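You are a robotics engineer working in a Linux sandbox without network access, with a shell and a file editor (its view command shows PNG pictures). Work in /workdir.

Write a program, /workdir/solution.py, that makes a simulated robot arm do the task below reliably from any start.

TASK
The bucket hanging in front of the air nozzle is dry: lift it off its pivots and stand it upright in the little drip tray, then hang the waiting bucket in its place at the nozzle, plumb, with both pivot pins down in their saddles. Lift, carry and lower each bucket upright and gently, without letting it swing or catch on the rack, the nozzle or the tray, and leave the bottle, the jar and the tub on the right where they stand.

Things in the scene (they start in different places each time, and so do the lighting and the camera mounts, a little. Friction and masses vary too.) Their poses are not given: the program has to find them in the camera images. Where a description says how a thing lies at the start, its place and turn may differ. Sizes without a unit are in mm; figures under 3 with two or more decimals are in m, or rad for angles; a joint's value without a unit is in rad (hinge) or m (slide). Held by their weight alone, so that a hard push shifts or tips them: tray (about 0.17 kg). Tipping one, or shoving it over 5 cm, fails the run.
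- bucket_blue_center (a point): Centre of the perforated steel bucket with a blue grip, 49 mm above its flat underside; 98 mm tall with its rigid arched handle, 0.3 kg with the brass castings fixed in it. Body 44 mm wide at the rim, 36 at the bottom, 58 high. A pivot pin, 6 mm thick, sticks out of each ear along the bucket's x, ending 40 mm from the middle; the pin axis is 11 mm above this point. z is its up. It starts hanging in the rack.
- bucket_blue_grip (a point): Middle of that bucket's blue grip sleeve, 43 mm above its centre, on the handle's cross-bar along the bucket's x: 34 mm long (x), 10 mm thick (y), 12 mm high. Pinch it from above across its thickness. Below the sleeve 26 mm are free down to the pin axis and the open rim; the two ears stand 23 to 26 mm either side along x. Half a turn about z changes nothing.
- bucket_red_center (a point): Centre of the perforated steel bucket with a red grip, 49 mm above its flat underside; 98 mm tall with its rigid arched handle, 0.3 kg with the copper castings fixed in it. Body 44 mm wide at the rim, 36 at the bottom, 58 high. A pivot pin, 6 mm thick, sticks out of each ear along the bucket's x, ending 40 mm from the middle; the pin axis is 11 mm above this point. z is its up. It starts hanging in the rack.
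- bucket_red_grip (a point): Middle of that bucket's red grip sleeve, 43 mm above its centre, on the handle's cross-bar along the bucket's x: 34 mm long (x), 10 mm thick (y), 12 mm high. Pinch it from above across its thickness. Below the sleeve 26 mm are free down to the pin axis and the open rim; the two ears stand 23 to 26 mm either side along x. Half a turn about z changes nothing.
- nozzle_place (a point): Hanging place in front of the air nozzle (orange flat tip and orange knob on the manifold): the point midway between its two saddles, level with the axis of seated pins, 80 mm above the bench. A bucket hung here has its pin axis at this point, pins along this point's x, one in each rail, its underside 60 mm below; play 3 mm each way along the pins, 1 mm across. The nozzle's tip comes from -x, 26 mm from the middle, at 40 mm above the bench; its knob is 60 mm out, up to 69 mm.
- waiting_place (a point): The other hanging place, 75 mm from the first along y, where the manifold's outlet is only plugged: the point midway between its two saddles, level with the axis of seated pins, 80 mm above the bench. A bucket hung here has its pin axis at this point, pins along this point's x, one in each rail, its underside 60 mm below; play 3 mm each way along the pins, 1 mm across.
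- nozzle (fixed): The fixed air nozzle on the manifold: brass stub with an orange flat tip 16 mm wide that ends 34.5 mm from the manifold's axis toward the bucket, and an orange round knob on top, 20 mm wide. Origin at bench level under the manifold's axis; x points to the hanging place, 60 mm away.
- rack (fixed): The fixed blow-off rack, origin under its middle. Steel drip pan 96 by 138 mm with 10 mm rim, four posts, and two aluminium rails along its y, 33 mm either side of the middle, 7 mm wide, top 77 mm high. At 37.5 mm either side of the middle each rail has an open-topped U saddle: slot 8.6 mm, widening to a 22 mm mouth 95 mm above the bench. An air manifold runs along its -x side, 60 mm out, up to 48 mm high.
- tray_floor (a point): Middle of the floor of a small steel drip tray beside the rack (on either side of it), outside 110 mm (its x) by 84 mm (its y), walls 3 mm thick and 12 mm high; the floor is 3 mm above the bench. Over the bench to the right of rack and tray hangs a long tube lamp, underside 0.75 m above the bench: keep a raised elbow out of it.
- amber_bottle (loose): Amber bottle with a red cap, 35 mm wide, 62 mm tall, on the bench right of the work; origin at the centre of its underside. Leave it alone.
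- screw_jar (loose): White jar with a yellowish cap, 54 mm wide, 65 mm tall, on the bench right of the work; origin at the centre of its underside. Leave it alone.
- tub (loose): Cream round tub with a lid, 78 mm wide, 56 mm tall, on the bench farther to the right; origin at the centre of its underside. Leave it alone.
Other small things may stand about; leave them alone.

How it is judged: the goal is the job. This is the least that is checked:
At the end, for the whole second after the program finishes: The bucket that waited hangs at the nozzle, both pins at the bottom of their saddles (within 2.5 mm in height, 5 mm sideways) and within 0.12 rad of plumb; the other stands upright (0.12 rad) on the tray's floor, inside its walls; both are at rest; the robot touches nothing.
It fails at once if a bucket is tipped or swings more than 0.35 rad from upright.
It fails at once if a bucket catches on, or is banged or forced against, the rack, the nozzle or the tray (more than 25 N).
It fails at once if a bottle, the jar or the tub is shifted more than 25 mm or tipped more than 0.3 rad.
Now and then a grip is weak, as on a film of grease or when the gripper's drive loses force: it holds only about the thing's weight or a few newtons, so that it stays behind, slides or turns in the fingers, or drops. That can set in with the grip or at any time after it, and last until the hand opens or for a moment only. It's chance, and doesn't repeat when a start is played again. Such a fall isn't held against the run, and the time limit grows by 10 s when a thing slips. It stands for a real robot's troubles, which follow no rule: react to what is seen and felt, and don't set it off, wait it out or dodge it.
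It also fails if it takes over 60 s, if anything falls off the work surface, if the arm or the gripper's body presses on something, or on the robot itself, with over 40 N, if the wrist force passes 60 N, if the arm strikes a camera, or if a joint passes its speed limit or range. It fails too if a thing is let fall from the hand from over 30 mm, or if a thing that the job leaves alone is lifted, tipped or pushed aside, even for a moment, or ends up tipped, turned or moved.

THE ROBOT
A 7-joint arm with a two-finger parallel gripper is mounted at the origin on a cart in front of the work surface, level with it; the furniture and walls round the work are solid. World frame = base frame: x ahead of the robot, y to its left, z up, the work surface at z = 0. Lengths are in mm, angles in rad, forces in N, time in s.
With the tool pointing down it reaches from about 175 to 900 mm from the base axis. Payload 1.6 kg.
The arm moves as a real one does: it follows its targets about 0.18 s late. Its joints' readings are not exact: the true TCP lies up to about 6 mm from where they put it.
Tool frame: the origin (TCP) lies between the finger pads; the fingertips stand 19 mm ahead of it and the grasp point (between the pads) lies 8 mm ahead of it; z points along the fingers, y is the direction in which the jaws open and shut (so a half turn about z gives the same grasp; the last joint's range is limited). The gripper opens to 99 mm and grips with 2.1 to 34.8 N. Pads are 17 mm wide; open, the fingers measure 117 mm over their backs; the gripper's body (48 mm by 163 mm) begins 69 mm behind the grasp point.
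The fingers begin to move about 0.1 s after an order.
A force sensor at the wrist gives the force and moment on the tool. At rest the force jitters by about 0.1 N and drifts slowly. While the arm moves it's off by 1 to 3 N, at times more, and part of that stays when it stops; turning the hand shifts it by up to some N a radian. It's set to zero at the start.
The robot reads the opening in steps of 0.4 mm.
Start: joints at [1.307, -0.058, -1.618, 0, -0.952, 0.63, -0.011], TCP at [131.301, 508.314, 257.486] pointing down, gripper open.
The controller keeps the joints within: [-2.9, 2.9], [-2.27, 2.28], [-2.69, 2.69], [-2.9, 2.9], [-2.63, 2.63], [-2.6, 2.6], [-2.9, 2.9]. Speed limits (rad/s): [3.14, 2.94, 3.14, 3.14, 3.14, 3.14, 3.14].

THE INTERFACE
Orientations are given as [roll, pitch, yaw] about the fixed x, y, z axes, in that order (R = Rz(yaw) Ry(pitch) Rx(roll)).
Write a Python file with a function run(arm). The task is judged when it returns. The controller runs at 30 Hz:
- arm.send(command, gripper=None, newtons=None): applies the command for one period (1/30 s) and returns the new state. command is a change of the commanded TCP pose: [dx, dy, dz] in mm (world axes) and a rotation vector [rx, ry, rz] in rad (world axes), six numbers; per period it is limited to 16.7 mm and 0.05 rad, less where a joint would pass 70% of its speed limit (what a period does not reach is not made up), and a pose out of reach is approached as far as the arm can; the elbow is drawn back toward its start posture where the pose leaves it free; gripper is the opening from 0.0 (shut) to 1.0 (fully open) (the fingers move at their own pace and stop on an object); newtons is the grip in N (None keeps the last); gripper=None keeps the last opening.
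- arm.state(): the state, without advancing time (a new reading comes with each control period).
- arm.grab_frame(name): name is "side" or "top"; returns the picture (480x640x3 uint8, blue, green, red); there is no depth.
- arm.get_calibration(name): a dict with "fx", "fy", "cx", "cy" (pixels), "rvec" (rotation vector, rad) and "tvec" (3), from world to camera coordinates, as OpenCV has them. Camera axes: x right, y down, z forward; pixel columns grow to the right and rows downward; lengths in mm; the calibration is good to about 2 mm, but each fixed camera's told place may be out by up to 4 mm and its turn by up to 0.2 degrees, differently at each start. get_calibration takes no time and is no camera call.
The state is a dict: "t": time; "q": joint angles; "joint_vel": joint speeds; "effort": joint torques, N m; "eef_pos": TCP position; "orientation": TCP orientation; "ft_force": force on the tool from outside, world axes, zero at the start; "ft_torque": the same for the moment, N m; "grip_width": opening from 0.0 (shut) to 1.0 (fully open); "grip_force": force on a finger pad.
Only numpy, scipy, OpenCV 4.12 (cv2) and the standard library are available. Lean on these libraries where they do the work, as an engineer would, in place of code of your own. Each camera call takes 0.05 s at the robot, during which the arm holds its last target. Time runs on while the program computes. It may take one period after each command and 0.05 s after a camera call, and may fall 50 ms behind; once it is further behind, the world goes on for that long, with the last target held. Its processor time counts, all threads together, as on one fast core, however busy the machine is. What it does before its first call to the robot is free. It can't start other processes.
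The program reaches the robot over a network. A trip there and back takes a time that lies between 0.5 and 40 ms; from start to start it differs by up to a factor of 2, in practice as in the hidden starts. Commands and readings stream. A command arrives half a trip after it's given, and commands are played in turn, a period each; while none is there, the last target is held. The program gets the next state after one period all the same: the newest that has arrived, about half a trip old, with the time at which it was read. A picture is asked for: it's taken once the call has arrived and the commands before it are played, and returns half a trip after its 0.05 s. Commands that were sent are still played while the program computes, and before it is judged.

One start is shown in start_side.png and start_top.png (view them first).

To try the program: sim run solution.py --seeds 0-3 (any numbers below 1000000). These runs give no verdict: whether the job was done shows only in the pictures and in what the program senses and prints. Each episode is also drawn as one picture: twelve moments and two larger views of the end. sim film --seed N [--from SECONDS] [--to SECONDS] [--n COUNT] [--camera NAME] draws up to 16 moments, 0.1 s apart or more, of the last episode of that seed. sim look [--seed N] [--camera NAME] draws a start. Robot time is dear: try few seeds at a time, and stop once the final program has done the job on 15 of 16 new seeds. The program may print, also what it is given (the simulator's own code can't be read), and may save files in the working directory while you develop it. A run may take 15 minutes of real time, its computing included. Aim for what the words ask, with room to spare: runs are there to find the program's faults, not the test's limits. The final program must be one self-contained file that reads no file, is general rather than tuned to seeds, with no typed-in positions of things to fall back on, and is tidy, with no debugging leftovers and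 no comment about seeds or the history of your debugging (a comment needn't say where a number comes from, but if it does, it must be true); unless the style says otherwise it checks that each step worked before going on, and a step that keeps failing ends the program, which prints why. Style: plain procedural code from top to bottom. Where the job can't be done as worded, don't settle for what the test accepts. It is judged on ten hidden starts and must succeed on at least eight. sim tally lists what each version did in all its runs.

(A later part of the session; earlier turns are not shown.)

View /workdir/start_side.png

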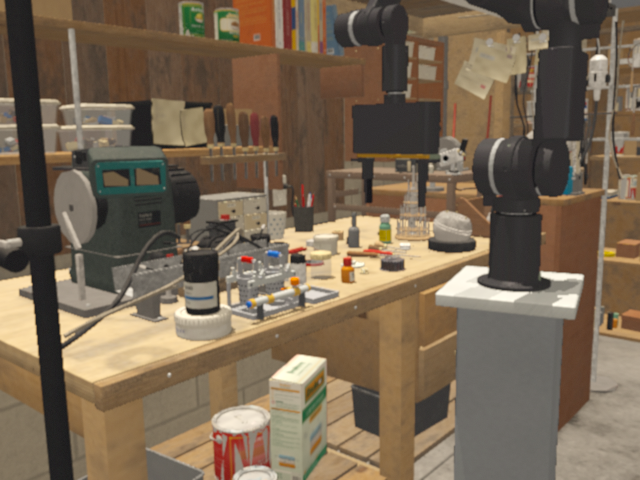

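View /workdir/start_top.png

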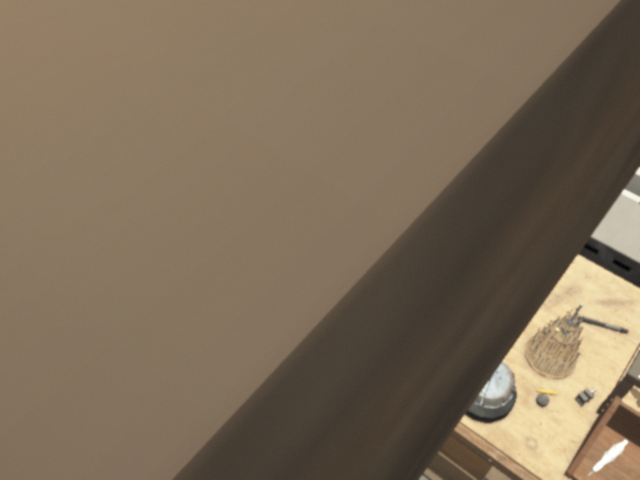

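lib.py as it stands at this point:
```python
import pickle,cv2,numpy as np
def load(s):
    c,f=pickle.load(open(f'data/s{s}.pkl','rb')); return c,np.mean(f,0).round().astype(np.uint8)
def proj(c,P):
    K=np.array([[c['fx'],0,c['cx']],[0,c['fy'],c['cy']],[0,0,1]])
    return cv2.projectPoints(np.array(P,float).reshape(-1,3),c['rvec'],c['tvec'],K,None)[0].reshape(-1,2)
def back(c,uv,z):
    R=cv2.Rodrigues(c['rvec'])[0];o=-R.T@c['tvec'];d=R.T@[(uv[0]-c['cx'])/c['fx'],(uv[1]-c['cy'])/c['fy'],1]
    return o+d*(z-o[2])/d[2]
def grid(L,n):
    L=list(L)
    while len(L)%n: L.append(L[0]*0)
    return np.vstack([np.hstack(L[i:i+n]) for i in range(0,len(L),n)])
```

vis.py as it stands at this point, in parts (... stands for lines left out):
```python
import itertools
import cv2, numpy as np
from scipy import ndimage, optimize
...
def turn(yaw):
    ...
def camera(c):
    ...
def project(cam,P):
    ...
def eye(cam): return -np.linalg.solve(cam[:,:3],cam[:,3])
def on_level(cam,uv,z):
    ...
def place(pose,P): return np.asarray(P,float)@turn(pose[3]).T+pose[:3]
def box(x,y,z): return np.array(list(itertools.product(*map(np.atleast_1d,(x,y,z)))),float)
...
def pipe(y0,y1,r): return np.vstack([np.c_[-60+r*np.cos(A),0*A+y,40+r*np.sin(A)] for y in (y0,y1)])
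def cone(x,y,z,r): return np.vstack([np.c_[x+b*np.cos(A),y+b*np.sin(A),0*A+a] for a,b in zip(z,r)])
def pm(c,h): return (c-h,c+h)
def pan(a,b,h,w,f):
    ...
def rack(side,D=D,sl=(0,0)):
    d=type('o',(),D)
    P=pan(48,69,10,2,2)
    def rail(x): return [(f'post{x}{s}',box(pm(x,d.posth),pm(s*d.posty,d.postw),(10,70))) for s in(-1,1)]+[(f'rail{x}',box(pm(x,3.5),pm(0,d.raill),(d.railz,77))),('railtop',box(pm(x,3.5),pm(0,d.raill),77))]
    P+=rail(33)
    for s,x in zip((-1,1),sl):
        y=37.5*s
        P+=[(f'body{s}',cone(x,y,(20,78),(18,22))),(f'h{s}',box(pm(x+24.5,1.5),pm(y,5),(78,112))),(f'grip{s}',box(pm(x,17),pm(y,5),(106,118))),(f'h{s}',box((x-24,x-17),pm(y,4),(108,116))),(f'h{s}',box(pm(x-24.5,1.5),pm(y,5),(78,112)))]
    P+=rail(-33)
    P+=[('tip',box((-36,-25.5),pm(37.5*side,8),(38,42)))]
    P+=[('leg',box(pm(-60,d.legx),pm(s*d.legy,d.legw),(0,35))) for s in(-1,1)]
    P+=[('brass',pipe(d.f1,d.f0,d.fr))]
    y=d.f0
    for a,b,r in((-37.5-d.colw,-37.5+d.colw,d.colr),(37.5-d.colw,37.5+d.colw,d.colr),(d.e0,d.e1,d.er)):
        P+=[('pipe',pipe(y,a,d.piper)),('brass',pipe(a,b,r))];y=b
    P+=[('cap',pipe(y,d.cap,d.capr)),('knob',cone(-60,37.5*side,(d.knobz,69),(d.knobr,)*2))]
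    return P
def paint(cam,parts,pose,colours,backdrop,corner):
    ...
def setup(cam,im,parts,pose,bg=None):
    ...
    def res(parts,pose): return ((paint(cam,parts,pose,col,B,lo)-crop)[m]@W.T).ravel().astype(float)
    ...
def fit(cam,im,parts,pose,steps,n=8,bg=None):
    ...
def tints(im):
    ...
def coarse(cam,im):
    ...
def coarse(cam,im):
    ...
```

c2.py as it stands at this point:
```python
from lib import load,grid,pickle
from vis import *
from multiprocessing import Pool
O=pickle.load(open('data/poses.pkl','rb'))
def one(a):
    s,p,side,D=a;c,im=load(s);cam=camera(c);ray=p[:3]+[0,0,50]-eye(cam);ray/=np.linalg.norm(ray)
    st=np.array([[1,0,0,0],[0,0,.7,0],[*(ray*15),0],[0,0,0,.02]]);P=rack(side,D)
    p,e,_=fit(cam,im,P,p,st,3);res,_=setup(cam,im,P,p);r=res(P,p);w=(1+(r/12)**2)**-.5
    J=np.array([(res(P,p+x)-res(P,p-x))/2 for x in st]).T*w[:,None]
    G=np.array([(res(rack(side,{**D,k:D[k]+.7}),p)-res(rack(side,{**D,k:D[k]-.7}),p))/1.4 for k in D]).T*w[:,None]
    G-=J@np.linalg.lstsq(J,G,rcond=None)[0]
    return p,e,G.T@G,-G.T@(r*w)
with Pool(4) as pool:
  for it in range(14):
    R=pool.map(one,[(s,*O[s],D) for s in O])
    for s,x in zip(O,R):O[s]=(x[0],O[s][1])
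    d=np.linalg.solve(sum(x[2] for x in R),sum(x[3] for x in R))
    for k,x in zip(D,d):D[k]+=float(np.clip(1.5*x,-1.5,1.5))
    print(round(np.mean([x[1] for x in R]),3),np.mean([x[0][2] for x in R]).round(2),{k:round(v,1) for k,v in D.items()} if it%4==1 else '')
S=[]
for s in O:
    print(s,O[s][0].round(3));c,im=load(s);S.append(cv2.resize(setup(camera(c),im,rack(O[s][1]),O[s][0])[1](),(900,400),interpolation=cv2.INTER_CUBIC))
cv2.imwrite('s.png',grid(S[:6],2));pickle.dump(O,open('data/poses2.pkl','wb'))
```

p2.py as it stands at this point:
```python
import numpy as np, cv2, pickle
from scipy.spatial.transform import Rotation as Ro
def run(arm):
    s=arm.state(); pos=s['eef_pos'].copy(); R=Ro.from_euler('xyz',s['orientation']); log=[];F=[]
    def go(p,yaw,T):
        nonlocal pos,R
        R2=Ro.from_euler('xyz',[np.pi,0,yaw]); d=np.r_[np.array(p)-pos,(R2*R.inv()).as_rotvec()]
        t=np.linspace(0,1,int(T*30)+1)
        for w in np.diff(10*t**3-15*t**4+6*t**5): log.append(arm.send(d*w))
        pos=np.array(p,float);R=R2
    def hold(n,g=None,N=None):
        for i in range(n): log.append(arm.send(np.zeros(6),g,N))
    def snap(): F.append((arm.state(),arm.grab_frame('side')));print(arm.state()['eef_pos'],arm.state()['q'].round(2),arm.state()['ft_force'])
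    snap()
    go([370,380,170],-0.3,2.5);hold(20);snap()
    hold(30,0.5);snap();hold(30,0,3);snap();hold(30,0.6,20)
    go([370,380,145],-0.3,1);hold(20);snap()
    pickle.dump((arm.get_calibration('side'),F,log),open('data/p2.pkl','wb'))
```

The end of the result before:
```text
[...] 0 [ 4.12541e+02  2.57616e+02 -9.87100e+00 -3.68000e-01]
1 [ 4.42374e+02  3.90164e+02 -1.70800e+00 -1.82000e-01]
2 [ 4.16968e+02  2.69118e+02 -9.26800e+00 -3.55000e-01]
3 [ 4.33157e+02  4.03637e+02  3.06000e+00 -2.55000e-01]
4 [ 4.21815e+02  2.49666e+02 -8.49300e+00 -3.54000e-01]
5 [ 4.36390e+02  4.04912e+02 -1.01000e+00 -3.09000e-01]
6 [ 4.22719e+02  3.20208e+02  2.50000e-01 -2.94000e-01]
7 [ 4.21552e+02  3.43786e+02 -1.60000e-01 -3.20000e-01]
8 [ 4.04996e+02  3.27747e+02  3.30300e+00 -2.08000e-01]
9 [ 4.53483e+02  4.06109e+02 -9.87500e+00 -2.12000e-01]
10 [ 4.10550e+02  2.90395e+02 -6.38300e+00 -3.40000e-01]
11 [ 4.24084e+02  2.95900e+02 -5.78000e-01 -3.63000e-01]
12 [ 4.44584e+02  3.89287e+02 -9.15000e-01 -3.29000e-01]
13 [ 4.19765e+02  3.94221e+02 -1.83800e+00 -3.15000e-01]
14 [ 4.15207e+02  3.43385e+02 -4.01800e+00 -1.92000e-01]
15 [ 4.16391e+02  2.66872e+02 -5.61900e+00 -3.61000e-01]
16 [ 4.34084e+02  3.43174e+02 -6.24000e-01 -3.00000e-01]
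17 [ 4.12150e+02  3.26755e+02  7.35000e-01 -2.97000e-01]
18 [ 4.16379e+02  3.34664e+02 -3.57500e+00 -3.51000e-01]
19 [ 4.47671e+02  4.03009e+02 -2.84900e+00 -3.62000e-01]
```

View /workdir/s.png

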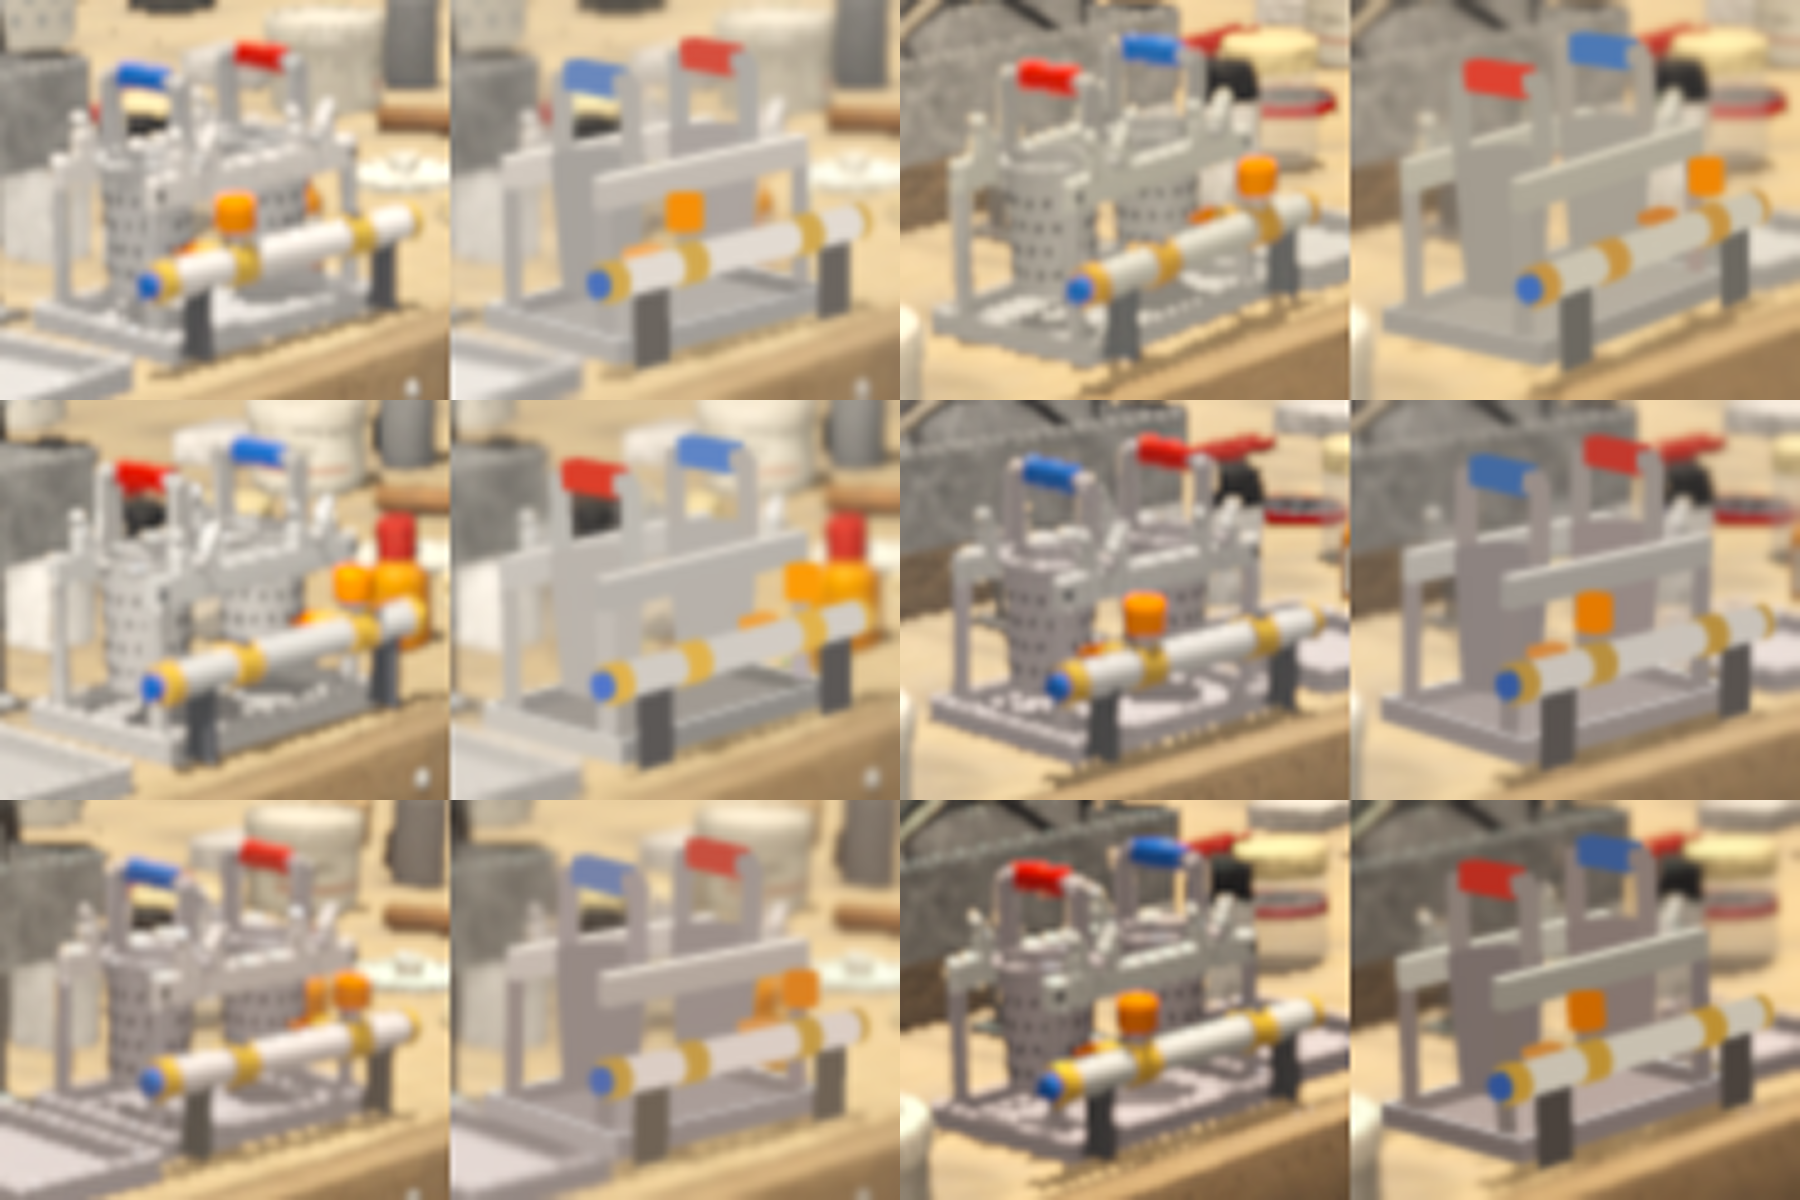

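```bash
cd /workdir; python3 - <<'E'
s=open('vis.py').read()
import re
s=re.sub(r"D=dict\(.*\)","D=dict(posty=63,postw=3,raill=66,railz=64,legy=59,legx=5,legw=5,piper=7.5,colr=8.7,colw=7,e0=78,e1=88,er=8.5,cap=92,capr=5.9,f0=-72.4,f1=-77.4,fr=7.7,knobz=55.3,knobr=9,knobt=68,gl=16,gr=5.3,gz=112,hx=24.5,hy=4,hz=108)\ndef rod(x,y,z,r): return np.vstack([np.c_[0*A+a,y+r*np.cos(A),z+r*np.sin(A)] for a in x])",s)
s=s.replace("d.posth","d.postw")
a=s.index("        P+=[(f'body");b=s.index("    P+=rail(-33)")
s=s[:a]+"""        P+=[(f'body{s}',cone(x,y,(20,78),(18,22))),(f'h{s}',box(pm(x+d.hx,1.5),pm(y,d.hy),(78,d.hz))),(f'bar',rod((x+15,x+24),y,d.gz-1,3)),(f'grip{s}',rod(pm(x,d.gl),y,d.gz,d.gr)),(f'h{s}',box(pm(x-d.hx,1.5),pm(y,d.hy),(78,d.hz))),('bar',rod((x-24,x-d.gl),y,d.gz,3))]\n"""+s[b:]
s=s.replace("(d.knobz,69)","(d.knobz,d.knobt)")
s=s.replace("(d.knobr,)*2))]","(d.knobr,)*2)),('knobtop',cone(-60,37.5*side,(d.knobt,),(d.knobr,)))]")
s+='''
G=dict(w0=7,t0=5,w1=8.5,t1=9,w2=11,t2=14,w3=12,t3=16,zs=19)
def fingers(gap,G=G):
    g=type('o',(),G);P=[]
    for s in(-1,1):
        sec=lambda w,t,z:box(pm(0,w),(s*gap/2,s*(gap/2+t)),z)
        P+=[(f'f{s}',np.vstack([sec(g.w0,g.t0,-19),sec(g.w1,g.t1,g.zs)])),('up',np.vstack([sec(g.w2,g.t2,g.zs),sec(g.w3,g.t3,45)]))]
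    return P
'''
open('vis.py','w').write(s)
E
export OMP_NUM_THREADS=1 OPENBLAS_NUM_THREADS=1; cp data/poses2.pkl data/poses.pkl; sed -i 's/^O=/np.set_printoptions(suppress=True);O=/' c2.py; python3 c2.py
cat > c3.py <<'E'
from lib import load,grid,pickle
from vis import *
import time
np.set_printoptions(precision=2,suppress=True,linewidth=200)
O=pickle.load(open('data/poses2.pkl','rb'));S=[]
def sil(cam,parts,pose,shape,lo=0):
    m=np.zeros(shape,np.uint8)
    for _,p in parts: cv2.fillConvexPoly(m,cv2.convexHull(np.round((project(cam,place(pose,p))-lo)*16).astype(np.int32)),1,8,4)
    return m
for s in O:
    c,im=load(s);cam=camera(c);pose,side=O[s];t=time.time()
    f=im.astype(np.float32);warm=(f[...,2]-f[...,0])/(f.sum(2)+30)
    hid=cv2.dilate(sil(cam,rack(side),pose,im.shape[:2]),None)>0
    uv=project(cam,place(pose,box(np.arange(-50,51,5),np.r_[-180:-80:5,80:180:5],0))).round().astype(int)
    v=warm[uv[:,1],uv[:,0]][~hid[uv[:,1],uv[:,0]]];steel,wood=np.median(warm[hid]),np.percentile(v,80)
    grey=np.clip((steel+wood-2*warm)/(wood-steel),-1,1)*~hid
    ins=box(np.linspace(-50,50,11),np.linspace(-37,37,9),6)
    out=np.vstack([box(np.linspace(-55,55,12),52,0),box(np.linspace(-55,55,12),-52,12),box(-65,np.linspace(-42,42,10),0),box(65,np.linspace(-42,42,10),12)])
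    C=box(np.arange(-50,51,4),np.r_[-190:-108:4,110:192:4],0)
    sm=lambda P:ndimage.map_coordinates(grey,project(cam,place(pose,C[:,None]+P)).T[::-1],order=1).mean(0)
    sc=sm(ins)-sm(out);i=sc.argmax()
    p0=np.r_[place(pose,C[i]),pose[3]]
    print(s,C[i],sc[C[:,1]>0].max().round(2),sc[C[:,1]<0].max().round(2),steel.round(2),wood.round(2),round(time.time()-t,2))
    o=project(cam,p0[:3]).astype(int)-[50,30];T=cv2.resize(im[o[1]:o[1]+55,o[0]:o[0]+100],None,fx=4.5,fy=4.5,interpolation=cv2.INTER_CUBIC)
    cv2.polylines(T,[((project(cam,place(p0,[[55,42,12],[55,-42,12],[-55,-42,12],[-55,42,12]]))-o+.5)*4.5).astype(np.int32)],True,(0,160,0));S.append(T)
cv2.imwrite('t.png',grid(S,4))
E
python3 c3.py
```

View /workdir/t.png

```text
4.203 -1.61 
4.111 -1.82 {'posty': 63.1, 'postw': 2.8, 'raill': 65.9, 'railz': 63.6, 'legy': 59.1, 'legx': 4.0, 'legw': 5.2, 'piper': 7.4, 'colr': 8.6, 'colw': 7.1, 'e0': 78.5, 'e1': 88.2, 'er': 8.3, 'cap': 92.0, 'capr': 5.9, 'f0': -72.3, 'f1': -77.3, 'fr': 7.7, 'knobz': 55.1, 'knobr': 8.6, 'knobt': 67.9, 'gl': 14.9, 'gr': 5.5, 'gz': 112.4, 'hx': 24.9, 'hy': 5.8, 'hz': 111.0}
4.086 -2.06 
4.079 -2.14 
4.083 -2.15 
4.095 -2.15 {'posty': 63.1, 'postw': 2.8, 'raill': 65.9, 'railz': 63.6, 'legy': 59.2, 'legx': 1.0, 'legw': 8.1, 'piper': 7.5, 'colr': 8.6, 'colw': 7.1, 'e0': 78.5, 'e1': 88.3, 'er': 8.2, 'cap': 91.9, 'capr': 5.9, 'f0': -72.3, 'f1': -77.3, 'fr': 7.7, 'knobz': 55.1, 'knobr': 8.6, 'knobt': 67.8, 'gl': 14.5, 'gr': 5.5, 'gz': 112.5, 'hx': 24.9, 'hy': 6.6, 'hz': 112.4}
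4.088 -2.11 
4.081 -2.09 
4.148 -2.16 
4.115 -2.02 {'posty': 63.1, 'postw': 2.8, 'raill': 65.9, 'railz': 63.6, 'legy': 59.1, 'legx': -0.5, 'legw': 10.0, 'piper': 7.4, 'colr': 8.5, 'colw': 7.1, 'e0': 78.5, 'e1': 88.3, 'er': 8.2, 'cap': 92.0, 'capr': 5.9, 'f0': -72.4, 'f1': -77.4, 'fr': 7.6, 'knobz': 55.1, 'knobr': 8.6, 'knobt': 67.8, 'gl': 14.5, 'gr': 5.5, 'gz': 112.4, 'hx': 24.9, 'hy': 6.7, 'hz': 112.4}
4.123 -2.02 
4.125 -2.02 
4.12 -2.03 
4.117 -2.05 {'posty': 63.1, 'postw': 2.8, 'raill': 65.9, 'railz': 63.6, 'legy': 59.1, 'legx': -0.0, 'legw': 9.7, 'piper': 7.4, 'colr': 8.5, 'colw': 7.1, 'e0': 78.6, 'e1': 88.4, 'er': 8.2, 'cap': 92.0, 'capr': 5.9, 'f0': -72.4, 'f1': -77.4, 'fr': 7.6, 'knobz': 55.1, 'knobr': 8.6, 'knobt': 67.8, 'gl': 14.5, 'gr': 5.5, 'gz': 112.5, 'hx': 24.9, 'hy': 6.7, 'hz': 112.4}
0 [412.139 258.563  -9.575  -0.367]
1 [440.73  393.761  -0.722  -0.178]
2 [415.304 273.069  -8.149  -0.352]
3 [431.849 406.246   3.837  -0.252]
4 [420.395 252.911  -7.56   -0.352]
5 [434.832 407.955  -0.084  -0.306]
6 [421.739 322.093   0.75   -0.293]
7 [421.254 344.371   0.122  -0.319]
8 [403.771 330.324   3.95   -0.206]
9 [451.72  409.518  -8.832  -0.209]
10 [407.815 296.703  -4.781  -0.335]
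11 [421.475 301.596   0.804  -0.36 ]
12 [443.042 392.433   0.104  -0.325]
13 [418.164 397.602  -0.83   -0.312]
14 [413.737 346.468  -3.072  -0.19 ]
15 [415.091 269.542  -4.793  -0.361]
16 [432.522 346.583   0.379  -0.297]
17 [410.138 331.015   1.923  -0.295]
18 [415.06  337.201  -2.7    -0.351]
19 [445.823 406.864  -1.737  -0.357]
0 [-18. 158.   0.] 1.37 0.26 0.03 0.12 0.02
1 [ -26. -142.    0.] 0.69 0.93 0.04 0.12 0.02
2 [-10. 150.   0.] 1.4 0.27 0.03 0.12 0.02
3 [ -14. -154.    0.] 0.84 1.06 0.03 0.1 0.02
4 [-14. 138.   0.] 1.4 0.27 0.04 0.13 0.02
5 [-10. 190.   0.] 0.82 0.8 0.05 0.13 0.02
6 [  2. 146.   0.] 1.24 0.27 0.02 0.11 0.02
7 [   6. -154.    0.] 0.4 0.82 0.03 0.11 0.02
8 [ 18. 134.   0.] 1.22 0.24 0.06 0.15 0.03
9 [ -18. -162.    0.] 0.99 1.15 0.04 0.11 0.02
10 [-18. 142.   0.] 1.39 0.27 0.05 0.13 0.02
11 [-18. 150.   0.] 1.24 0.26 0.04 0.13 0.02
12 [ -10. -138.    0.] 0.52 0.97 0.02 0.1 0.02
13 [   6. -154.    0.] 0.6 0.9 0.02 0.11 0.02
14 [ -22. -154.    0.] 0.22 0.93 0.03 0.13 0.02
15 [-10. 134.   0.] 1.42 0.31 0.04 0.12 0.02
16 [ -14. -146.    0.] 0.48 0.94 0.04 0.12 0.02
17 [-18. 142.   0.] 1.3 0.22 0.05 0.15 0.02
18 [ -14. -150.    0.] 0.45 1.14 0.03 0.12 0.02
19 [   2. -150.    0.] 1.03 1.04 0.03 0.1 0.02
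```

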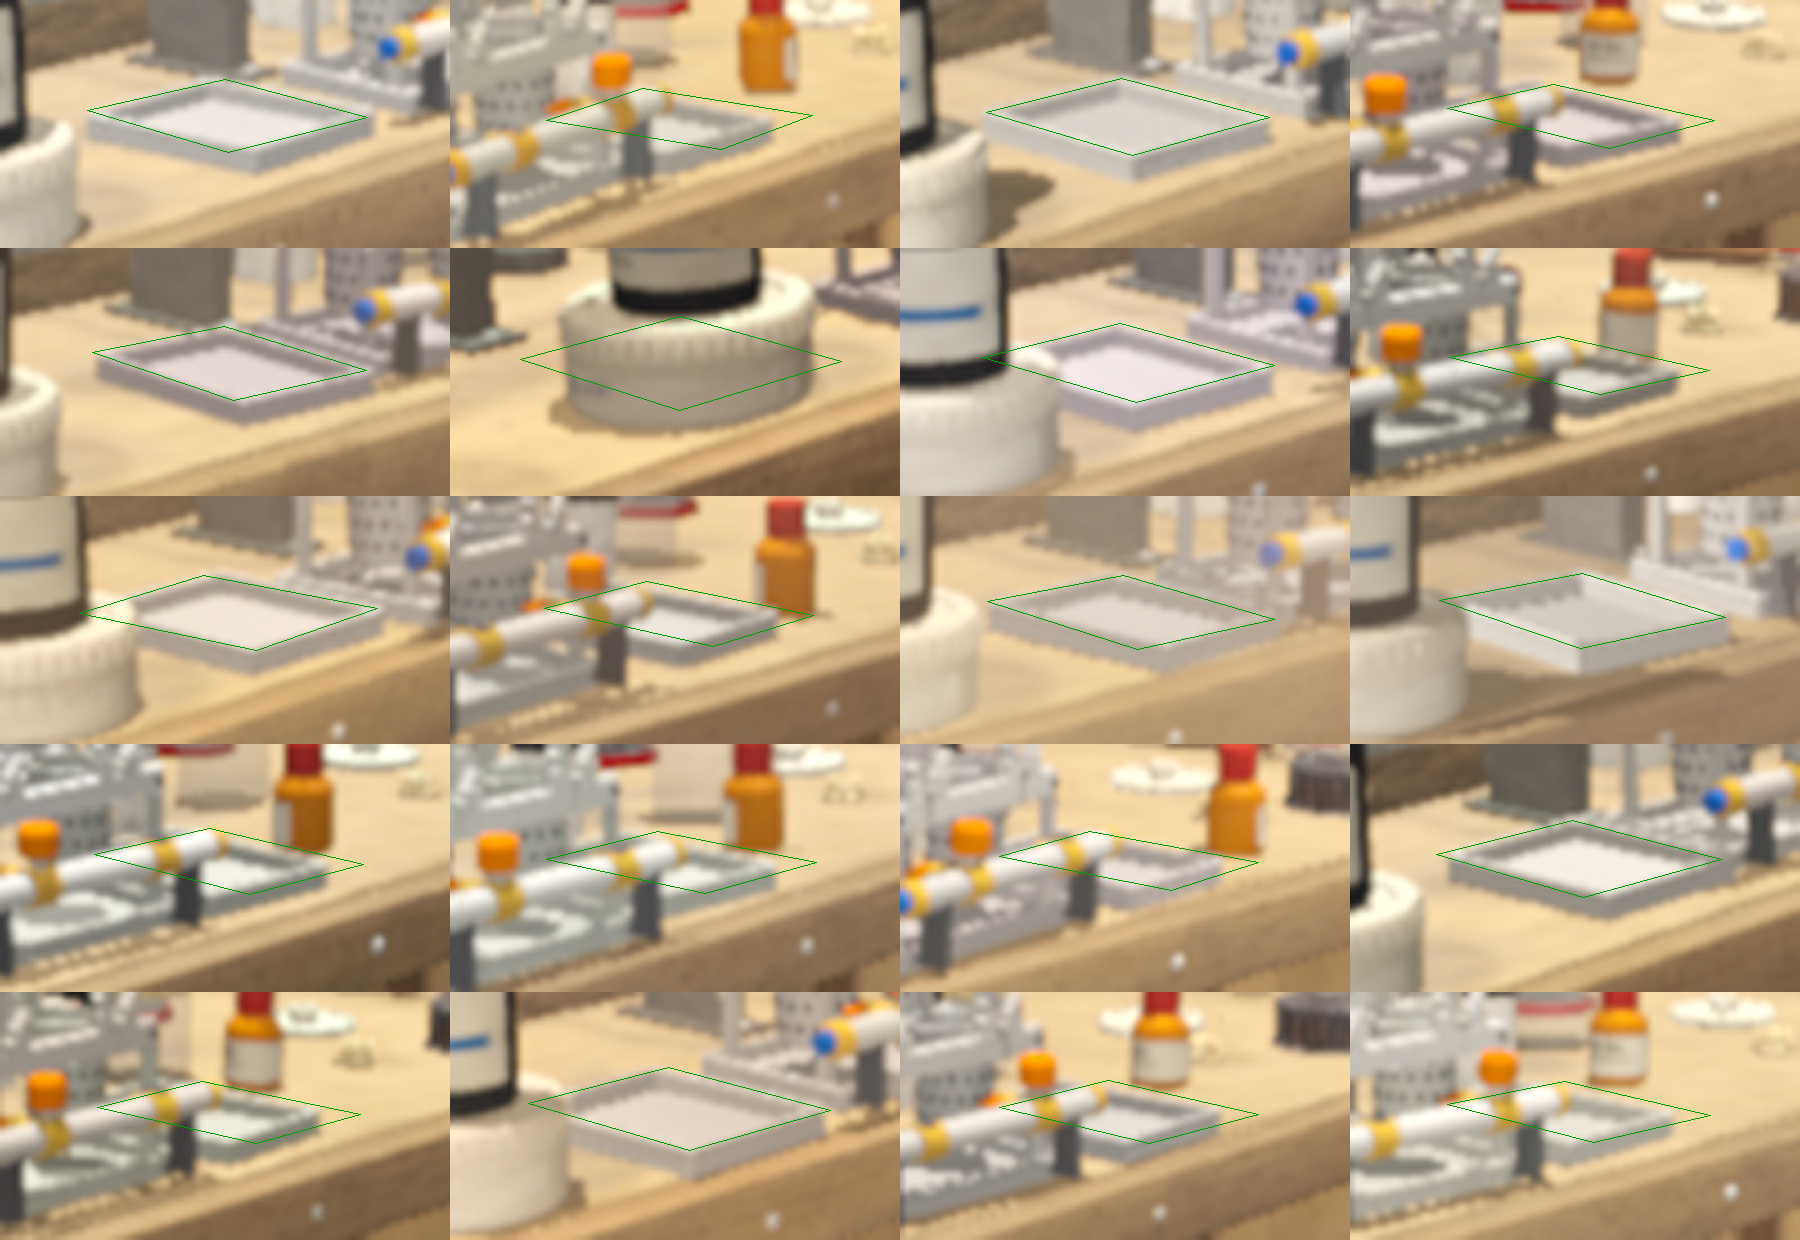

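```bash
cd /workdir; cat > head.py <<'E'
"""Stand the dry bucket in the drip tray and hang the waiting one at the nozzle.

Only the side camera sees the work, from far off and at a shallow angle. The
rack and the tray are found by fitting drawn models to its picture. The fingers,
seen in the same way, tie the picture to the arm across the line of sight, and
a light touch on the nozzle's knob gives the distance along it.

A pose is [x, y, z, yaw]; lengths are in mm, forces in N.
"""
import itertools
from types import SimpleNamespace

import cv2
import numpy as np
from scipy import ndimage
from scipy.spatial.transform import Rotation

cv2.setNumThreads(1)

RATE = 30
FULL_OPENING = 99.0
SADDLE_Y = 37.5          # hanging places, either side of the rack's middle
MANIFOLD_X = -60.0
HUNG_GRIP_Z = 112.0      # sleeve of a hanging bucket above the bench
GRIP_HEIGHT = 92.0       # sleeve above the bucket's underside
TRAY_FLOOR_Z = 3.0
#CONST
UP = np.array([0.0, 0.0, 1.0])
CIRCLE = np.linspace(0, 2 * np.pi, 16, endpoint=False)
SUBPIXELS = 4
LENS_BLUR = 0.7
# Brightness counts less than hue in a fit, as shadows are not modelled.
COLOUR_WEIGHTS = np.array([[0.2, 0.2, 0.2], [0.7, 0, -0.7], [-0.5, 1, -0.5]])


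class Failure(Exception):
    """A step did not work and the job cannot go on."""


# ---------------------------------------------------------------- geometry

def turn(yaw):
    c, s = np.cos(yaw), np.sin(yaw)
    return np.array([[c, -s, 0], [s, c, 0], [0, 0, 1]])


def to_world(pose, points):
    return np.asarray(points, float) @ turn(pose[3]).T + pose[:3]


def to_local(pose, points):
    return (np.asarray(points, float) - pose[:3]) @ turn(pose[3])


def camera_matrix(cal):
    lens = np.array([[cal["fx"], 0, cal["cx"]], [0, cal["fy"], cal["cy"]], [0, 0, 1]])
    return lens @ np.c_[Rotation.from_rotvec(cal["rvec"]).as_matrix(), cal["tvec"]]


def camera_place(cam):
    return -np.linalg.solve(cam[:, :3], cam[:, 3])


def sight_line(cam, point):
    ray = point - camera_place(cam)
    return ray / np.linalg.norm(ray)


def project(cam, points):
    seen = np.asarray(points) @ cam[:, :3].T + cam[:, 3]
    return seen[..., :2] / seen[..., 2:]


def point_at_height(cam, pixel, z):
    origin, ray = camera_place(cam), np.linalg.solve(cam[:, :3], [*pixel, 1])
    return origin + ray * (z - origin[2]) / ray[2]


# ------------------------------------------------------------------ models
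# A model is a list of (colour name, corners of a convex part), back to front
# as the side camera sees it. Sizes the task omits were measured in pictures.

def span(middle, half):
    return middle - half, middle + half


def grid(*axes):
    """All combinations of the values; two values an axis give a box's corners."""
    return np.stack(np.meshgrid(*axes, indexing="ij"), -1).reshape(-1, len(axes)).astype(float)


def disc(axis, centre, radius):
    ring = np.c_[0 * CIRCLE, np.cos(CIRCLE), np.sin(CIRCLE)]
    return centre + radius * np.roll(ring, axis, 1)


def rod(axis, x, y, z, radius):
    return np.vstack([disc(axis, end, radius) for end in grid(x, y, z)])


def pan_model(a, b, height, wall):
    inner_x, inner_y = span(0, a - wall), span(0, b - wall)
    parts = [("floor", grid(inner_x, inner_y, wall)),
             ("inside x", grid(a - wall, inner_y, (wall, height))),
             ("inside y", grid(inner_x, wall - b, (wall, height)))]
    for s in (-1, 1):
        parts += [("rim", grid((s * a, s * (a - wall)), (-b, b), height)),
                  ("rim", grid((-a, a), (s * b, s * (b - wall)), height))]
    return parts + [("outside x", grid(-a, (-b, b), (0, height))),
                    ("outside y", grid((-a, a), b, (0, height)))]


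def bucket_model():
    """Origin at the middle of the sleeve."""
    return [("body", np.vstack([disc(2, [0, 0, -GRIP_HEIGHT], 18), disc(2, [0, 0, -34], 22)])),
            ("ear", grid((23, 26), (-6, 6), (-34, 0))),
            ("bar", rod(0, (15, 24), 0, -0.5, 3)),
            ("sleeve", rod(0, (-14.5, 14.5), 0, 0.4, 5.5)),
            ("ear", grid((-26, -23), (-6, 6), (-34, 0))),
            ("bar", rod(0, (-24, -14.5), 0, 0.4, 3))]


def rail_model(x):
    posts = [(f"post {x} {y}", grid(span(x, 2.8), span(y, 2.8), (10, 70))) for y in (-63, 63)]
    return posts + [(f"rail {x}", grid(span(x, 3.5), (-66, 66), (63.6, 77))),
                    ("rail top", grid(span(x, 3.5), (-66, 66), 77))]


def rack_model(nozzle_y):
    parts = pan_model(48, 69, 10, 2) + rail_model(33)
    for y in (-SADDLE_Y, SADDLE_Y):
        parts += [(f"{name} {y}", part + [0, y, HUNG_GRIP_Z]) for name, part in bucket_model()]
    parts += rail_model(-33)
    parts += [("tip", grid((-36, -25.5), span(nozzle_y, 8), (38, 42)))]
    parts += [("leg", grid(span(MANIFOLD_X, 4), span(y, 5.2), (0, 35))) for y in (-59, 59)]
    joints = [-77.4, -72.4, -44.6, -30.4, 30.4, 44.6, 78.5, 88.3, 92]
    sections = [("brass", 7.6), ("pipe", 7.4), ("brass", 8.5), ("pipe", 7.4),
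                ("brass", 8.5), ("pipe", 7.4), ("brass", 8.2), ("cap", 5.9)]
    parts += [(name, rod(1, MANIFOLD_X, joints[i:i + 2], 40, radius))
              for i, (name, radius) in enumerate(sections)]
    return parts + [("knob", rod(2, MANIFOLD_X, nozzle_y, (55.1, 67.8), 8.6)),
                    ("knob top", disc(2, [MANIFOLD_X, nozzle_y, 67.8], 8.6))]


def finger_model(gap):
    """Origin at the TCP; each cross-section is (half width, thickness, height)."""
    parts = []
    for s in (-1, 1):
        cuts = [grid((-w, w), (s * gap / 2, s * (gap / 2 + t)), z)
                for w, t, z in FINGER_SECTIONS]
        parts += [(f"finger {s}", np.vstack(cuts[:2])), ("root", np.vstack(cuts[2:]))]
    return parts
FINGER_SECTIONS=[(7, 5, -19), (8.5, 9, 19), (11, 14, 19), (12, 16, 45)]


# ------------------------------------------------------------------ vision

def draw(cam, model, pose, colours, backdrop, corner):
    """Paint the model on a subpixel backdrop whose top left pixel is `corner`."""
    canvas = backdrop.copy()
    for name, part in model:
        pixels = (project(cam, to_world(pose, part)) - corner + 0.5) * SUBPIXELS - 0.5
        outline = cv2.convexHull(np.round(pixels * 256).astype(np.int32))
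        cv2.fillConvexPoly(canvas, outline, colours[name], cv2.LINE_8, 8)
    small = cv2.resize(canvas, None, fx=1 / SUBPIXELS, fy=1 / SUBPIXELS,
                       interpolation=cv2.INTER_AREA)
    return cv2.GaussianBlur(small.astype(np.float32), (0, 0), LENS_BLUR)


def silhouette(cam, image, model, pose):
    mask = np.zeros(image.shape[:2], np.uint8)
    for _, part in model:
        pixels = np.round(project(cam, to_world(pose, part))).astype(np.int32)
        cv2.fillConvexPoly(mask, cv2.convexHull(pixels), 1)
    return mask > 0


def fit(cam, image, model, pose, steps, rounds, background=None, hidden=None):
    """Move the pose along `steps` until the drawn model matches the picture.

    The parts' colours are solved for in each round. Returns the pose and the
    mean colour error that remains.
    """
    steps = np.array(steps, float)
    names = sorted({name for name, _ in model})
    corners = np.vstack([part for _, part in model])
    for _ in range(rounds):
        pixels = project(cam, to_world(pose, corners)).astype(int)
        low, high = np.maximum(pixels.min(0) - 6, 0), pixels.max(0) + 7
        window = np.s_[low[1]:high[1], low[0]:high[0]]
        crop = image[window]
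        blank = np.zeros(np.multiply(crop.shape[:2], SUBPIXELS), np.uint8)
        cover = np.dstack([draw(cam, model, pose, {n: 255 * (n == name) for n in names}, blank, low)
                           for name in names]) / 255
        total = cover.sum(2)
        used = ndimage.binary_dilation(total > 0.03)
        if hidden is not None:
            used &= ~hidden[window]
        if background is None:
            behind = cv2.inpaint(crop, np.uint8(total > 0.03), 2, cv2.INPAINT_NS)
        else:
            behind = background[window]
        own = crop - (1 - total[..., None]) * behind
        solved = np.linalg.lstsq(cover[used], own[used], rcond=1e-3)[0]
        colours = dict(zip(names, solved.clip(0, 255).tolist()))
        backdrop = cv2.resize(behind, blank.shape[::-1], interpolation=cv2.INTER_NEAREST)

        def mismatch(trial):
            drawn = draw(cam, model, trial, colours, backdrop, low)
            return ((drawn - crop)[used] @ COLOUR_WEIGHTS.T).ravel()

        for _ in range(2):
            error = mismatch(pose)
            slopes = np.array([mismatch(pose + s) - mismatch(pose - s) for s in steps]) / 2
            weight = (1 + (error / 12) ** 2) ** -0.5
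            pose = pose - np.linalg.lstsq((slopes * weight).T, error * weight, rcond=None)[0] @ steps
    return pose, np.abs(error).mean()


def sample(cam, layer, points):
    """Values of a one-channel picture at world points."""
    pixels = project(cam, points)
    return ndimage.map_coordinates(layer, [pixels[..., 1], pixels[..., 0]], order=1)


def tints(image):
    b, g, r = cv2.split(cv2.GaussianBlur(image.astype(np.float32), (0, 0), 1.0))
    light = b + g + r + 30
    return {"blue": (b - r) / light + 0.02,
            "red": (r - 2 * g + b) / light,
            "orange": np.minimum(r - g, g - b) / light - 0.06}


def find_rack(cam, image):
    """Return the rack's pose, the nozzle's y in it, and the grips' colours (dry, waiting)."""
    tint = tints(image)
    cap = [MANIFOLD_X, 91, 40]
    ends = (-SADDLE_Y, SADDLE_Y)
    marks = np.vstack([cap, grid(0, ends, HUNG_GRIP_Z), grid(MANIFOLD_X, ends, 62)])

    # Any blue spot may be the manifold's end cap: look for grips and knob around it.
    spots = (tint["blue"] == ndimage.maximum_filter(tint["blue"], 5)) & (tint["blue"] > 0.02)
    poses = []
    for (row, column), rise in itertools.product(np.argwhere(spots), (-8, 0, 8)):
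        spot = point_at_height(cam, (column, row), cap[2] + rise)
        if 175 < np.hypot(*spot[:2]) < 900:
            poses += [[*(spot - turn(yaw) @ cap), yaw] for yaw in np.arange(-1, 0.5, 0.03)]
    if not poses:
        raise Failure("the rack is not in the picture")
    poses = np.array(poses)
    points = np.array([to_world(pose, marks) for pose in poses])
    blue, red, orange = [sample(cam, layer, points).clip(0).T for layer in tint.values()]
    score = blue[0] * np.maximum(blue[1] * red[2], blue[2] * red[1]) * orange[3:].max(0)
    best = score.argmax()
    nozzle_end, blue_end = orange[3:, best].argmax(), blue[1:3, best].argmax()

    pose = poses[best]
    depth = 15 * sight_line(cam, pose[:3] + 50 * UP)
    steps = [[1, 0, 0, 0], [0, 0, 0.7, 0], [*depth, 0], [0, 0, 0, 0.02]]
    pose, error = fit(cam, image, rack_model(ends[nozzle_end]), pose, steps, 7)
    print('DBG rack',pose.round(3),error,score[best],orange[3:,best])
    if score[best] <= 0 or error > 8 or abs(pose[2]) > 20:
        raise Failure("nothing in the picture matches the rack with its two buckets")
    return pose, ends[nozzle_end], ("blue", "red") if nozzle_end == blue_end else ("red", "blue")


def find_tray(cam, image, rack, nozzle_y):
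    """Return the tray's pose in the rack's frame, from its grey outline on the wood."""
    hidden = ndimage.binary_dilation(silhouette(cam, image, rack_model(nozzle_y), rack))
    b, g, r = cv2.split(image.astype(np.float32))
    warmth = (r - b) / (b + g + r + 30)
    warmer_below = np.tanh(ndimage.gaussian_filter(warmth, 1, order=(1, 0)) / 0.03) * ~hidden
    along_x, along_y = np.linspace(-55, 55, 14), np.linspace(-42, 42, 14)
    outline = np.vstack([grid(along_x, 42, 0), grid(-55, along_y, 0),
                         grid(along_x, -42, 12), grid(55, along_y, 12)])
    wood_below = np.repeat([1, -1], len(outline) // 2)

    places = grid(np.arange(-60, 61, 4), np.r_[-190:-108:4, 110:192:4], 0)
    best_score, pose = -np.inf, None
    for yaw in np.linspace(-0.3, 0.3, 7):
        points = to_world(rack, places[:, None] + outline @ turn(yaw).T)
        in_view = sample(cam, np.float32(~hidden), points).sum(1)
        score = sample(cam, warmer_below, points) @ wood_below / (in_view + 6)
        if score.max() > best_score:
            best_score = score.max()
            pose = np.r_[to_world(rack, places[score.argmax()]), rack[3] + yaw]
            dbg=(places[score.argmax()],round(yaw,1),score[places[:,1]>0].max().round(2),score[places[:,1]<0].max().round(2)) #DBG

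    steps = [[1.5, 0, 0, 0], [0, 1.5, 0, 0], [0, 0, 0, 0.03]]
    pose, error = fit(cam, image, pan_model(55, 42, 12, 3), pose, steps, 6, hidden=hidden)
    print('DBG tray',*dbg,to_local(rack,pose[:3]).round(1),round(pose[3]-rack[3],2),round(error,2))
    if best_score < 0.2 or error > 8:
        raise Failure("the tray is not to be seen beside the rack")
    return np.r_[to_local(rack, pose[:3]), pose[3] - rack[3]]


def find_fingers(cam, image, background, pose, gap):
    """Return how far from `pose` the fingers appear, across the line of sight."""
    model = finger_model(gap)
    sideways = np.cross(sight_line(cam, pose[:3]), UP)
    inside = silhouette(cam, image, model, pose)
    left, top, width, height = cv2.boundingRect(np.uint8(inside))
    template = np.float32(inside[top:top + height + 4, left - 4:left + width + 4])
    reach = 10
    window = np.s_[top - reach:top + height + 4 + reach, left - 4 - reach:left + width + 4 + reach]
    darker = np.float32(1 - (image[window].mean(2) + 10) / (background[window].mean(2) + 10))
    match = cv2.matchTemplate(darker.clip(0, 0.6), template, cv2.TM_CCOEFF_NORMED)
    _, likeness, _, best = cv2.minMaxLoc(match)
    if likeness < 0.4:
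        raise Failure("the fingers are not to be seen above the rack")
    axes = np.array([sideways, UP])
    pixels_per_mm = project(cam, pose[:3] + axes) - project(cam, pose[:3])
    steps = np.c_[axes, [0, 0]]
    start = pose + np.linalg.solve(pixels_per_mm.T, np.subtract(best, reach)) @ steps
    seen, _ = fit(cam, image, model, start, steps, 3, background=background)
    print('DBG fingers',round(likeness,2),(start-pose).round(1),(seen-pose).round(2),round(_,2))
    return (seen - pose)[:3]
E
cat > c4.py <<'E'
import lib,time,pickle
import head
from head import *
np.set_printoptions(suppress=True,precision=3,linewidth=200)
S=[]
for s in range(20):
    c,im=lib.load(s);cam=camera_matrix(c);t=time.time()
    rack,ny,col=find_rack(cam,im);tr=find_tray(cam,im,rack,ny)
    p0=np.r_[to_world(rack,tr[:3]),rack[3]+tr[3]]
    o=project(cam,p0[:3]).astype(int)-[50,30];T=cv2.resize(im[o[1]:o[1]+55,o[0]:o[0]+100],None,fx=4,fy=4,interpolation=cv2.INTER_CUBIC)
    cv2.polylines(T,[((project(cam,to_world(p0,[[55,42,12],[55,-42,12],[-55,-42,12],[-55,42,12]]))-o+.5)*4).astype(np.int32)],True,(0,160,0));S.append(T)
cv2.imwrite('t.png',lib.grid(S,4));print(time.time()-t)
c,F,log=pickle.load(open('data/p2.pkl','rb'));cam=camera_matrix(c)
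for s,im in F[1:]: find_fingers(cam,im,F[0][1],np.r_[s['eef_pos'],-.3],s['grip_width']*99)
E
OMP_NUM_THREADS=1 python3 c4.py | grep -v 'DBG rack'
```

View /workdir/t.png

```text
DBG tray [-16. 154.   0.] 0.2 0.51 0.11 [-18.  155.7   0. ] 0.15 1.29
DBG tray [  -8. -126.    0.] -0.1 0.13 0.56 [ -10.2 -127.8    0. ] -0.09 1.31
DBG tray [ -8. 150.   0.] 0.0 0.49 0.17 [-10.6 151.6   0. ] -0.01 1.17
DBG tray [   4. -146.    0.] 0.0 0.15 0.5 [   1.9 -146.6    0. ] -0.07 1.9
DBG tray [-16. 134.   0.] 0.0 0.49 0.1 [-18.1 137.6   0. ] 0.03 1.42
DBG tray [  20. -126.    0.] 0.0 0.18 0.47 [  13.7 -125.1    0. ] -0.03 2.99
DBG tray [  0. 146.   0.] 0.0 0.42 0.12 [ -2.4 150.7   0. ] -0.04 3.53
DBG tray [  16. -138.    0.] 0.2 0.09 0.47 [  12.7 -137.     0. ] 0.14 2.06
DBG tray [ 20. 126.   0.] -0.1 0.49 0.16 [ 17.6 129.3   0. ] -0.09 2.83
DBG tray [  -4. -154.    0.] 0.1 0.2 0.53 [  -4.2 -151.     0. ] 0.04 1.71
DBG tray [-16. 138.   0.] 0.1 0.53 0.18 [-17.2 138.4   0. ] 0.14 1.03
DBG tray [-16. 146.   0.] 0.0 0.47 0.08 [-17.3 148.1   0. ] -0.03 1.93
DBG tray [   4. -126.    0.] 0.0 0.11 0.54 [   3.  -125.3    0. ] 0.03 2.55
DBG tray [  20. -142.    0.] 0.0 0.13 0.54 [  19.9 -139.3    0. ] 0.01 2.29
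DBG tray [  -4. -146.    0.] 0.0 0.11 0.6 [  -5.3 -144.8    0. ] -0.01 1.89
DBG tray [-12. 126.   0.] 0.0 0.49 0.12 [-12.8 128.7   0. ] 0.06 1.61
DBG tray [   8. -138.    0.] 0.1 0.1 0.52 [   1.3 -131.5    0. ] 0.13 2.48
DBG tray [-16. 142.   0.] 0.0 0.48 0.14 [-18.7 145.7   0. ] 0.05 2.02
DBG tray [   0. -142.    0.] 0.1 0.11 0.62 [   0.9 -137.9    0. ] 0.13 1.82
DBG tray [  16. -138.    0.] 0.1 0.2 0.52 [  13.2 -133.3    0. ] 0.12 1.61
0.580441951751709
DBG fingers 0.73 [-1.9 -1.  -0.   0. ] [-1.07 -0.54  5.68  0.  ] 5.6
DBG fingers 0.7 [-1.9 -1.   4.2  0. ] [-1.   -0.5   6.38  0.  ] 3.86
DBG fingers 0.73 [-1.9 -1.   4.2  0. ] [-1.09 -0.55  5.86  0.  ] 4.07
DBG fingers 0.77 [-1.9 -1.   4.3  0. ] [-0.85 -0.43  5.94  0.  ] 6.43
```

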